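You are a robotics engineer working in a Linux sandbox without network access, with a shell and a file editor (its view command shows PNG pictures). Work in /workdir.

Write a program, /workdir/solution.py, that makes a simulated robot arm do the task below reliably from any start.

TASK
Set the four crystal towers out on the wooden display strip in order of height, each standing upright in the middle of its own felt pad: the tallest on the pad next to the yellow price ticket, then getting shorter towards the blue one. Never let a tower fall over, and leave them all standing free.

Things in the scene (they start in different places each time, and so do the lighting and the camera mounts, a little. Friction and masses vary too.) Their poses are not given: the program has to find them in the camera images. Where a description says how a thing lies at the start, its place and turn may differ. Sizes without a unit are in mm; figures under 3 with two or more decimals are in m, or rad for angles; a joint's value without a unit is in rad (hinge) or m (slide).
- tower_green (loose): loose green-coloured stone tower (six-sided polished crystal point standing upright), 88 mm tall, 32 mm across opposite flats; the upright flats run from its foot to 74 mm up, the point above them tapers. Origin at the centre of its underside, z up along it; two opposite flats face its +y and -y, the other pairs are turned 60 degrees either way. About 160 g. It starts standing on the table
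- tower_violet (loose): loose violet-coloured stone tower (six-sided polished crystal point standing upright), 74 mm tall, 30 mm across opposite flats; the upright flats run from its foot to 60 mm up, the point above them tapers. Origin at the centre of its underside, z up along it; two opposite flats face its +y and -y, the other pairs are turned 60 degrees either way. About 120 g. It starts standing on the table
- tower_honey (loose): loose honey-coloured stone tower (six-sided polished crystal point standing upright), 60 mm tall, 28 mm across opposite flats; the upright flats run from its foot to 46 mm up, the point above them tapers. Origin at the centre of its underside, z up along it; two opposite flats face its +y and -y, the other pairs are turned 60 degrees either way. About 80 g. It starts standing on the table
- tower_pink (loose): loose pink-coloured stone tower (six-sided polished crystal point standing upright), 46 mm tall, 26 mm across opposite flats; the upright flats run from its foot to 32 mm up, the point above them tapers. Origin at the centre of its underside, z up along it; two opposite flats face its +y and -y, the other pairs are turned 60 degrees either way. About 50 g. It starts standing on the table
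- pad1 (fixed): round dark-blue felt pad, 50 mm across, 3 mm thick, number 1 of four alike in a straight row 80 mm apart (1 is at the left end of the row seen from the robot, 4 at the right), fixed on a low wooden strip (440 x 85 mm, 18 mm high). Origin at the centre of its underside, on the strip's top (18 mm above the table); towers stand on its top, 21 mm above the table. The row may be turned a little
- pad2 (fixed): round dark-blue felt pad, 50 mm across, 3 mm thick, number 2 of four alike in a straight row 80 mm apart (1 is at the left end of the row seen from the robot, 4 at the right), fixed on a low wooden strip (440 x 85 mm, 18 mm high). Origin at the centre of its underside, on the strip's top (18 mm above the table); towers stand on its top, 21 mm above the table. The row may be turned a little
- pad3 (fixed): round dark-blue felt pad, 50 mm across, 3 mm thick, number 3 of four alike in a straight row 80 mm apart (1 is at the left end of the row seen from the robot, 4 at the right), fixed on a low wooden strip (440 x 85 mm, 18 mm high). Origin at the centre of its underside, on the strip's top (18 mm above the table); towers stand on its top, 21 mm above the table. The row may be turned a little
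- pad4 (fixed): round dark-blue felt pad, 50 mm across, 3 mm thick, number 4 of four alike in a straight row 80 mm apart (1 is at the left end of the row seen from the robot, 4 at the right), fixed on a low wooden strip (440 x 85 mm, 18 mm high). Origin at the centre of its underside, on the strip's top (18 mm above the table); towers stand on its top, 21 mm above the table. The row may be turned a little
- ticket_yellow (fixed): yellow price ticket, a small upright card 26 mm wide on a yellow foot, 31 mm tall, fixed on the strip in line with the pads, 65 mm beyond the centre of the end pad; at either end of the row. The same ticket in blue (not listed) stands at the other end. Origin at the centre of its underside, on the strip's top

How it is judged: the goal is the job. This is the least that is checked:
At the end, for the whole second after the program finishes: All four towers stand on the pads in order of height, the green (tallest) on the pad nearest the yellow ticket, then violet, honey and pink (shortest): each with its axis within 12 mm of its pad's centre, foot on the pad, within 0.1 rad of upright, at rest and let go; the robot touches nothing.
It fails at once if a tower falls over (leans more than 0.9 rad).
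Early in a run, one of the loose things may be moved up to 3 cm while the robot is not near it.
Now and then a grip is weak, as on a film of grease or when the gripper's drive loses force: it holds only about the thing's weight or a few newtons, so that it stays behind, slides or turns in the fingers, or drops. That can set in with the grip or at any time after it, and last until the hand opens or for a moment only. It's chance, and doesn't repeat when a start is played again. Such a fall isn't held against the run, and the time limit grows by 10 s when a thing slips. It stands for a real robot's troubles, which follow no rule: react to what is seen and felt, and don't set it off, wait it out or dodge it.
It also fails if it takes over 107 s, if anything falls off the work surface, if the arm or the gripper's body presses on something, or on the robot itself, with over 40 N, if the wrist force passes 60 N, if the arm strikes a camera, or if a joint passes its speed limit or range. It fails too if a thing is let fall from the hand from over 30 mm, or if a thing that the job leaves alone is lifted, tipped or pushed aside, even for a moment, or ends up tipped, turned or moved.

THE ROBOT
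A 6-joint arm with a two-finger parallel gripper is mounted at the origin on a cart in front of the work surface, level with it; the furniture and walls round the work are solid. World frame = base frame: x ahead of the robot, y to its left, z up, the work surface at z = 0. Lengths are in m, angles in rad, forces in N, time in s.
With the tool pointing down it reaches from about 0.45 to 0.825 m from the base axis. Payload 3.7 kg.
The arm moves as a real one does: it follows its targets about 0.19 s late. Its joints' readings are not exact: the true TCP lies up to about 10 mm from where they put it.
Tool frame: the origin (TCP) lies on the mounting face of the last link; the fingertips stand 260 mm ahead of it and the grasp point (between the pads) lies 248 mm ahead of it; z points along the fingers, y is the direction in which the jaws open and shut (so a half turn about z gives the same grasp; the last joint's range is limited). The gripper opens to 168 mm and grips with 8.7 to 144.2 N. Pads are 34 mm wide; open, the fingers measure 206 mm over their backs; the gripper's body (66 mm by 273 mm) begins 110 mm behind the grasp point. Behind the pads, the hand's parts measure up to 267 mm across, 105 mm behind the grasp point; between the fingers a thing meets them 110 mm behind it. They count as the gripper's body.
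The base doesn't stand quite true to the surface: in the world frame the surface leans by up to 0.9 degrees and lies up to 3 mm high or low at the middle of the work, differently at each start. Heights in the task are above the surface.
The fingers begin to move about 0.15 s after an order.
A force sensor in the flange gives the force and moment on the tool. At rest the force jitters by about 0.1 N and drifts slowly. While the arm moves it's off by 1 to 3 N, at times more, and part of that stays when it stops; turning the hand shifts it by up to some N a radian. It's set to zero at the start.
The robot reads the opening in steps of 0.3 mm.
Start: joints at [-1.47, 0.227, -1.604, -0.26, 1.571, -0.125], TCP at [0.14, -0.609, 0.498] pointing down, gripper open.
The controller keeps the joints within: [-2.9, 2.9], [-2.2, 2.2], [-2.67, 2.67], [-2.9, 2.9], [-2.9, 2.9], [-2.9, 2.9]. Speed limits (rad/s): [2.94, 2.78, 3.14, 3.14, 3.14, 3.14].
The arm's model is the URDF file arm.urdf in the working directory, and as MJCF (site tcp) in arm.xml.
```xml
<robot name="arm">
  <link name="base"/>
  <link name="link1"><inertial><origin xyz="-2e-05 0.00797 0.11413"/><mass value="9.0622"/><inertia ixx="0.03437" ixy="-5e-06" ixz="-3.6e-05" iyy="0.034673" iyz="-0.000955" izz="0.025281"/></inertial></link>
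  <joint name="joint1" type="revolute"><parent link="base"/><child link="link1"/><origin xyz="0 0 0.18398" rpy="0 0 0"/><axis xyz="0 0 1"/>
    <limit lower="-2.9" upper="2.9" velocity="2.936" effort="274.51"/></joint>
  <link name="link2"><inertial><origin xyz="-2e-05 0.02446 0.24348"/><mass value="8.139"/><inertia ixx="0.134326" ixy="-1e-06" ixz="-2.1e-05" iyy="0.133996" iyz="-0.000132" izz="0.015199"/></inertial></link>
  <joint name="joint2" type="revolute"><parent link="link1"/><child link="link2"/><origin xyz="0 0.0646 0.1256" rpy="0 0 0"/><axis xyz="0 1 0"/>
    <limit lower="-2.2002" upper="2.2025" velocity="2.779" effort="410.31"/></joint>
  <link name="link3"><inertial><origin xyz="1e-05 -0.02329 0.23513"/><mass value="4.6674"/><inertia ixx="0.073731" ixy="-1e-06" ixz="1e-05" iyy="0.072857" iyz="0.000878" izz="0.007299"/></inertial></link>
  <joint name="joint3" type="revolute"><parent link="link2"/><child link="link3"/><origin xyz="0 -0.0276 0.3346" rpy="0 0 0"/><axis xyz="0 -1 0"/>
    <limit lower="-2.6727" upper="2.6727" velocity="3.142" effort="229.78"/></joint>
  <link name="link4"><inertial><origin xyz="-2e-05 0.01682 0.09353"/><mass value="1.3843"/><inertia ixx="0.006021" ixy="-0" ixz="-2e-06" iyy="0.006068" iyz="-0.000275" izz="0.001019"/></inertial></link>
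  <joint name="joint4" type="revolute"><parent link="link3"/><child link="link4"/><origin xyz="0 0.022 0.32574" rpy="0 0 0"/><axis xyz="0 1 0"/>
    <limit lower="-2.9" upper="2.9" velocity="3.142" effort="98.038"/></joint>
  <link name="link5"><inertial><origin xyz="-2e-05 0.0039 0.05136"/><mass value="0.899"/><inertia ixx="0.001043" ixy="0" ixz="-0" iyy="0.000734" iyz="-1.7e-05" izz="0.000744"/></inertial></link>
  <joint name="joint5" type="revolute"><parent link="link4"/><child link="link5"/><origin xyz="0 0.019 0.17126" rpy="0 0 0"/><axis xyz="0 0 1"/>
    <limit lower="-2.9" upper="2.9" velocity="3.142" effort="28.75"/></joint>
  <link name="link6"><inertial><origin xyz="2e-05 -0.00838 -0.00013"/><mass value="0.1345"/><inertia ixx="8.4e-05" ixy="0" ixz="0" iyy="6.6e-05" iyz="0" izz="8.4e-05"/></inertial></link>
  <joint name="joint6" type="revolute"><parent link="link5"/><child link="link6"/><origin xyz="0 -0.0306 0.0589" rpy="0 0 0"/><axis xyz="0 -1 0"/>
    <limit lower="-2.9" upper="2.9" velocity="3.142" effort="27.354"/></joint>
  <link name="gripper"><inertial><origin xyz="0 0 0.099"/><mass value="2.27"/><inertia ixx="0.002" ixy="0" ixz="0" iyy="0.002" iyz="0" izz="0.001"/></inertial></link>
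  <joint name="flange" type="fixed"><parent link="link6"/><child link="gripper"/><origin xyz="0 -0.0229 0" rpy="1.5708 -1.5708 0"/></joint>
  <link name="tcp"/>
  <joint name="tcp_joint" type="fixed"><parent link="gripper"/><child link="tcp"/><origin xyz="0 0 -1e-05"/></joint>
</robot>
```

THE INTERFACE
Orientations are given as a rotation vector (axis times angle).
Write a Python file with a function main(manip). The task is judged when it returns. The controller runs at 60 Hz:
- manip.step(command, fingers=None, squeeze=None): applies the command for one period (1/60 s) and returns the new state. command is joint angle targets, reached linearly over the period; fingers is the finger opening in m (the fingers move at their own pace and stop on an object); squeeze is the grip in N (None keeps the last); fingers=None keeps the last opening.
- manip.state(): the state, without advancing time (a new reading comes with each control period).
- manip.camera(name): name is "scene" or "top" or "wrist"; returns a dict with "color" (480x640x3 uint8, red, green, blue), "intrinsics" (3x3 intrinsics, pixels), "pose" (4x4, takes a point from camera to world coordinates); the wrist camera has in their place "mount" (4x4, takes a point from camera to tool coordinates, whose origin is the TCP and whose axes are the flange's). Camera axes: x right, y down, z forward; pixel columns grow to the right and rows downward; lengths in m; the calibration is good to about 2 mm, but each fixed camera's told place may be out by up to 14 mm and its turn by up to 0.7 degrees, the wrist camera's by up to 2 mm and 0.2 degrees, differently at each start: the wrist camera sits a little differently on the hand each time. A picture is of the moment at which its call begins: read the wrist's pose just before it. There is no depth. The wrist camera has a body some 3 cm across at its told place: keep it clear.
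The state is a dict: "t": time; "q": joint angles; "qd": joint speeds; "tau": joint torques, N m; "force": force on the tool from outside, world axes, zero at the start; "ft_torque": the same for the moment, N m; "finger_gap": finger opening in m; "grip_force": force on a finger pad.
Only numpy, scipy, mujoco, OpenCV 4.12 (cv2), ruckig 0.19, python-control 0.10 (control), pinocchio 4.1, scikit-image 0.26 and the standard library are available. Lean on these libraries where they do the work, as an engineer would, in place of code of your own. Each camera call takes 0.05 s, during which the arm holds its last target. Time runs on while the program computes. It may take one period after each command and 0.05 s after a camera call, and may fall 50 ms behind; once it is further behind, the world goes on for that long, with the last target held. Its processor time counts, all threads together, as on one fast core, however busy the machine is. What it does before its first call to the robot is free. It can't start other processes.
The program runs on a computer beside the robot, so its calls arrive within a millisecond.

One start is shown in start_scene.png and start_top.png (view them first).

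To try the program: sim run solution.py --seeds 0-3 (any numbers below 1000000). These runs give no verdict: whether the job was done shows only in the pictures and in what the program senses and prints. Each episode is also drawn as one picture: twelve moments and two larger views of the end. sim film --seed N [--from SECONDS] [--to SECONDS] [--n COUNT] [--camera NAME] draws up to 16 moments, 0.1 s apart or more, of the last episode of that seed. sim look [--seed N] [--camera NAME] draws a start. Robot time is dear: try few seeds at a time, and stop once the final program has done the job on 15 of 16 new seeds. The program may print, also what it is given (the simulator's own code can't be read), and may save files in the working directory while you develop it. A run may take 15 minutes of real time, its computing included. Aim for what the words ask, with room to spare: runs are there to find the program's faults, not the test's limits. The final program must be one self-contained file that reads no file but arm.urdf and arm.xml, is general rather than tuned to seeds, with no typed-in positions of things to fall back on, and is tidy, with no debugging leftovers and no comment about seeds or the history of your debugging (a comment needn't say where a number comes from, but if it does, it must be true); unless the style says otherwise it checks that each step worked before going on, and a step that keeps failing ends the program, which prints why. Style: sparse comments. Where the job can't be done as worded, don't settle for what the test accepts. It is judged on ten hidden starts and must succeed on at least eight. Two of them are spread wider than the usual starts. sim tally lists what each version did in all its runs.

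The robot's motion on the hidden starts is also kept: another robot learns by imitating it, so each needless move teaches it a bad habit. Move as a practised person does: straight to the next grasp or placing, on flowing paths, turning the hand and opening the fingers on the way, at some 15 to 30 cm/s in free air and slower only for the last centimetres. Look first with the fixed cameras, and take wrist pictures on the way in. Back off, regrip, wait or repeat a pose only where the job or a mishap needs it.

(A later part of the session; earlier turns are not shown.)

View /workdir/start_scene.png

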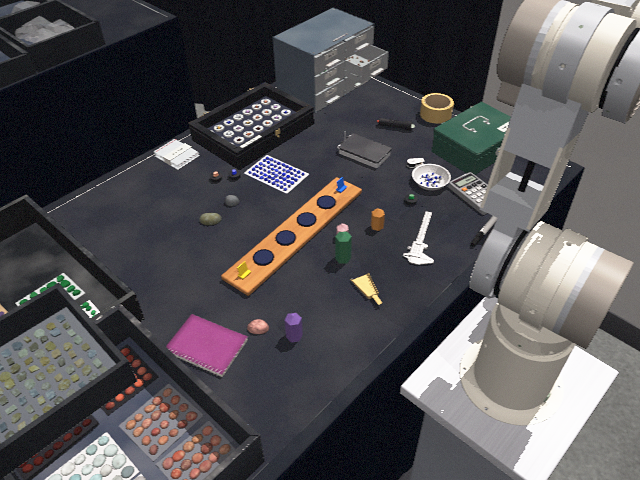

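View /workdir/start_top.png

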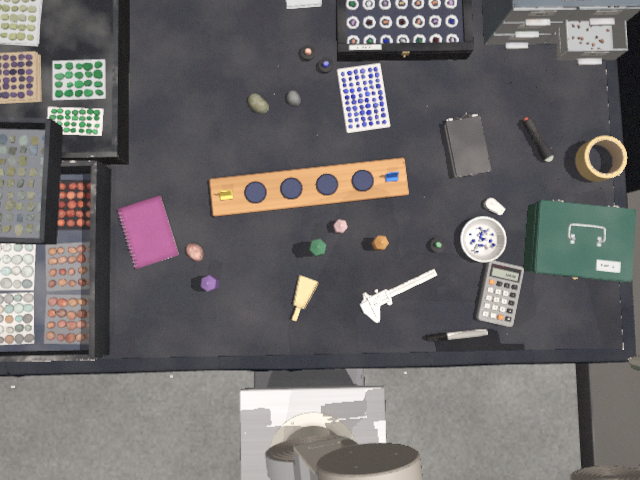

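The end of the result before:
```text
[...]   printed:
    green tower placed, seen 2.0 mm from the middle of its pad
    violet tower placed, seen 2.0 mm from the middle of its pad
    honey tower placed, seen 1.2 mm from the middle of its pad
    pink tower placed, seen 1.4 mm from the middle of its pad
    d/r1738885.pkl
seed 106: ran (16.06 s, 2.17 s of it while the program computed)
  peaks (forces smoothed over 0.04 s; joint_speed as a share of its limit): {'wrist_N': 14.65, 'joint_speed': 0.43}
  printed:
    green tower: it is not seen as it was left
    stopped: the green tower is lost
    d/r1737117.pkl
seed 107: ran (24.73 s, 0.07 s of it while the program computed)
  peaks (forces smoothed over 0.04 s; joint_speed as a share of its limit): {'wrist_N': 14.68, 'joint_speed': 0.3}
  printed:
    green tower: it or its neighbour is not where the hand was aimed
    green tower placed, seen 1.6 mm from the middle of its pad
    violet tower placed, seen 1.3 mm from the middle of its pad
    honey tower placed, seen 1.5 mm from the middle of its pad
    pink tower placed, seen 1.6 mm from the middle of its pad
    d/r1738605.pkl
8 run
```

```bash
cd /workdir; i=0; t(){ echo "== $1"; python an.py d/$1.pkl $2 $3 | sed 's/cpu[0-9]* //' | cut -c1-210; cp m.png m$i.png; cp p.png p$i.png; i=$((i+1)); }; t r1734389 1 5; t r1736106 3 8; t r1737117 4.5 9; t r1738605 1 5; t r1731740 9 13;  t r1731740 20 25; python -c "
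import cv2,numpy as np
cv2.imwrite('m.png',np.vstack([cv2.imread(f'm{i}.png')[:600 if i in (1,2) else 300] for i in range(4)]))"
```

View /workdir/m.png

```text
== r1734389
   2.14 seen h    hand[ 384.6 -267.9  201.3 -250. ] row[ 543.   -20.7    4.1 -180.1] green[424.3 196.9  46.1 895.5  -0. ] 
   2.67 seen      hand[ 426.4 -128.7  184.   137.3] row[ 543.   -20.7    4.1 -180.1] green[424.3 196.9  46.1 895.5  -0. ] 
   3.21 seen vh   hand[436.5  34.4 168.  526.1] row[ 543.   -20.7    4.1 -180.1] green[424.3 196.9  46.1 895.5  -0. ] 
   3.59 seen      hand[429.2 154.3 150.6 797.3] row[ 543.   -20.7    4.1 -180.1] green[424.3 196.9  46.1 895.5  -0. ] 
3.59 recover green
   3.73 seen      hand[426.5 182.6 131.7 862. ] row[ 543.   -20.7    4.1 -180.1] green[424.3 196.9  46.1 895.5  -0. ] 
3.73 locate green
4.66 reach green
== r1736106
3.09 grasp green
3.42 carry green
   3.88 seen g    hand[ 447.3 -203.4   46.5 -492.5] row[587.  -33.7 -12.9 148.1] green[ 446.1 -204.2   31.4 -492.7    7.3] grip[ -0.5  -1.3 -15.1  -0.1  -0.6]
3.88 recover green
   4.53 seen g    hand[ 452.6 -203.3   80.2 -497.9] row[587.2 -33.8 -13.  145.4] green[ 450.1 -203.8   29.3 -506.6   -7.4] 
4.53 reach green
5.41 grasp green
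5.74 carry green
   6.19 seen g    hand[ 448.1 -202.5   45.1 -507.2] row[587.2 -33.8 -13.  145.4] green[ 447.3 -203.5   45.7 -509.9    8. ] grip[-0.2 -1.2  0.6 -2.7  0.8]
   6.61 seen g    hand[ 496.2 -191.4   89.1 -569.6] row[586.2 -34.6 -11.9 147.2] green[ 495.5 -192.3   89.7 -571.    -9.2] grip[-0.2 -1.2  0.6 -1.4 -1.2]
   7.03 seen g    hand[ 588.4 -158.6   80.7 -682.8] row[585.4 -35.6 -12.  149.9] green[ 587.5 -159.5   81.4 -679.2   -3.8] grip[-0.2 -1.3  0.8  3.6 -0.7]
7.03 set_down green
7.81 let_go green
== r1737117
4.65 carry green
   5.10 seen gh   hand[521.6 173.2  52.7  66.9] row[642.4  22.5  -6.5  -8.5] green[521.  172.8  50.7  68.2  10.5] grip[-0.6 -0.4 -2.1  1.3  4.5]
   5.45 seen gh   hand[552.3 167.7  96.5 251.7] row[642.2  22.5  -6.7  -8.3] green[551.8 167.2  94.6 254.8  -5.9] grip[-0.6 -0.4 -1.9  3.1  3.5]
   5.97 seen      hand[630.4 146.6  89.5 768.2] row[641.5  23.1  -6.4  -8.9] green[630.3 145.9  87.6 771.2  -2.7] grip[-0.6 -0.4 -1.9  3.1  3.5]
5.97 set_down green
6.73 let_go green
6.95 withdraw green
   7.32 seen      hand[642.1 144.   66.  866.1] row[641.5  23.1  -6.4  -8.9] green[643.5 143.   57.3 868.6  -0. ] 
   7.50 seen      hand[643.6 144.1  95.6 866.2] row[641.5  23.1  -6.4  -8.9] green[643.5 143.   57.3 868.6  -0. ] 
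   7.72 seen      hand[645.2 144.3 133.6 866.1] row[641.2  23.1  -6.8  -8.9] green[643.5 143.   57.3 868.6  -0. ] 
7.72 recover green
   7.85 seen      hand[644.8 144.2 142.6 866.1] row[641.2  23.1  -7.3  -8.4] green[643.5 143.   57.3 868.6  -0. ] 
7.85 locate green
== r1738605
   1.60 seen      hand[ 313.6 -389.   211.8 -263.6] row[639.  -57.7  -0.   94.8] green[457.   12.5  42.  357.6  -0. ] 
   2.13 seen vh   hand[ 379.1 -261.6  191.2  300.8] row[637.1 -40.7  -4.5  94.8] green[455.1  29.5  37.5 357.6  -0. ] 
   2.67 seen gvh  hand[ 427.5 -123.2  171.3  864.9] row[637.1 -40.7  -4.5  94.8] green[451.   27.6  33.2 394.7   0. ] 
   3.12 seen ghp  hand[ 452.2    2.6  144.3 1329.1] row[637.1 -42.3 -12.2 101.8] green[453.4   3.7  30.9 384.9   0. ] 
3.12 recover green
   3.25 seen ghp  hand[ 452.    21.2  119.7 1407.3] row[637.6 -42.6 -12.7 102.4] green[454.    3.6  32.  384.7   0. ] 
3.25 reach green
   3.48 seen ghp  hand[ 452.7   17.7  120.1 1400.9] row[637.8 -42.5 -12.9 103.3] green[453.9   3.7  32.2 419.7   0. ] 
   3.97 seen ghp  hand[ 457.    10.8   64.  1456.9] row[638.2 -42.3 -12.7 102.7] green[454.    3.9  32.7 417.    0. ] 
4.07 grasp green
4.40 carry green
   4.85 seen gp   hand[ 451.4   12.1   48.3 1464.1] row[638.5 -42.  -11.8 103.9] green[ 450.7    5.    45.8 1465.8   -6.4] grip[-7.2 -0.  -2.5  1.7 -6.3]
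== r1731740
9.09 grasp violet
9.43 carry violet
9.62 recover violet
   9.89 seen v    hand[485.2 -72.1  35.9 228. ] row[624.7  38.8  -9.2  43.5] violet[484.3 -73.2  28.6 228.3  10.1] grip[-1.1 -0.8 -7.2  0.3 13.3]
9.89 let_go violet
   10.31 seen v    hand[485.1 -71.9  35.7 228.1] row[624.7  38.8  -9.2  43.5] violet[484.  -73.1  28.2 222.5   0. ] 
10.31 reach violet
10.68 grasp violet
11.01 carry violet
   11.46 seen v    hand[481.6 -71.5  44.1 221.6] row[624.7  38.8  -9.2  43.5] violet[481.7 -72.4  44.2 222.5  11.3] grip[-0.1 -0.9  0.1  0.9  5.2]
   12.01 seen v    hand[543.  -10.   84.2 135.9] row[624.1  37.4  -8.5  44.7] violet[543.1 -10.9  84.2 135.9   1.1] grip[-0.  -0.9  0.   0.   4.5]
   12.44 seen      hand[612.3  66.5  76.8  40.2] row[624.5  36.   -7.2  44.7] violet[612.3  65.6  76.9  40.2  -2.4] grip[-0.  -0.9  0.   0.   4.5]
12.44 set_down violet
== r1731740
   20.27 seen p    hand[455.5 -86.8 105.5  81.1] row[623.9  37.6  -8.   44.4] pink[432.6 -94.9  14.9  39.8  -0. ] 
   20.59 seen p    hand[436.4 -94.7  47.8  47.8] row[623.9  37.6  -8.   44.4] pink[432.7 -94.4  14.4  36.7  -0. ] 
20.71 grasp pink
21.04 carry pink
21.24 recover pink
   21.51 seen p    hand[434.  -94.1  22.7  36.3] row[623.9  37.6  -8.   44.4] pink[432.6 -95.1  15.8  40.2  17.7] grip[-1.4 -1.  -6.9  3.9 22.5]
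21.51 let_go pink
   21.91 seen p    hand[432.9 -93.6  21.8  36.3] row[623.9  37.6  -8.   44.4] pink[431.7 -94.6  14.6  38.6   0. ] 
21.91 reach pink
22.27 grasp pink
22.61 carry pink
   23.06 seen p    hand[429.  -92.4  30.1  38.2] row[623.9  37.6  -8.   44.4] pink[429.  -93.3  30.2  40.4  15.2] grip[-0.  -0.9  0.1  2.1  6.8]
   23.59 seen p    hand[ 513.1  -90.    80.7 -290.3] row[623.4  39.   -8.9  45. ] pink[ 512.8  -90.9   80.6 -289.7    4.2] grip[-0.  -0.9 -0.1  0.7  9.4]
   24.07 seen p    hand[ 619.6  -81.8   66.9 -716.4] row[622.8  38.4  -8.4  45.6] pink[ 619.   -82.5   66.9 -716.3   -0.7] grip[-0.  -0.9 -0.   0.1  8.3]
24.07 set_down pink
24.69 let_go pink
24.91 withdraw pink
```

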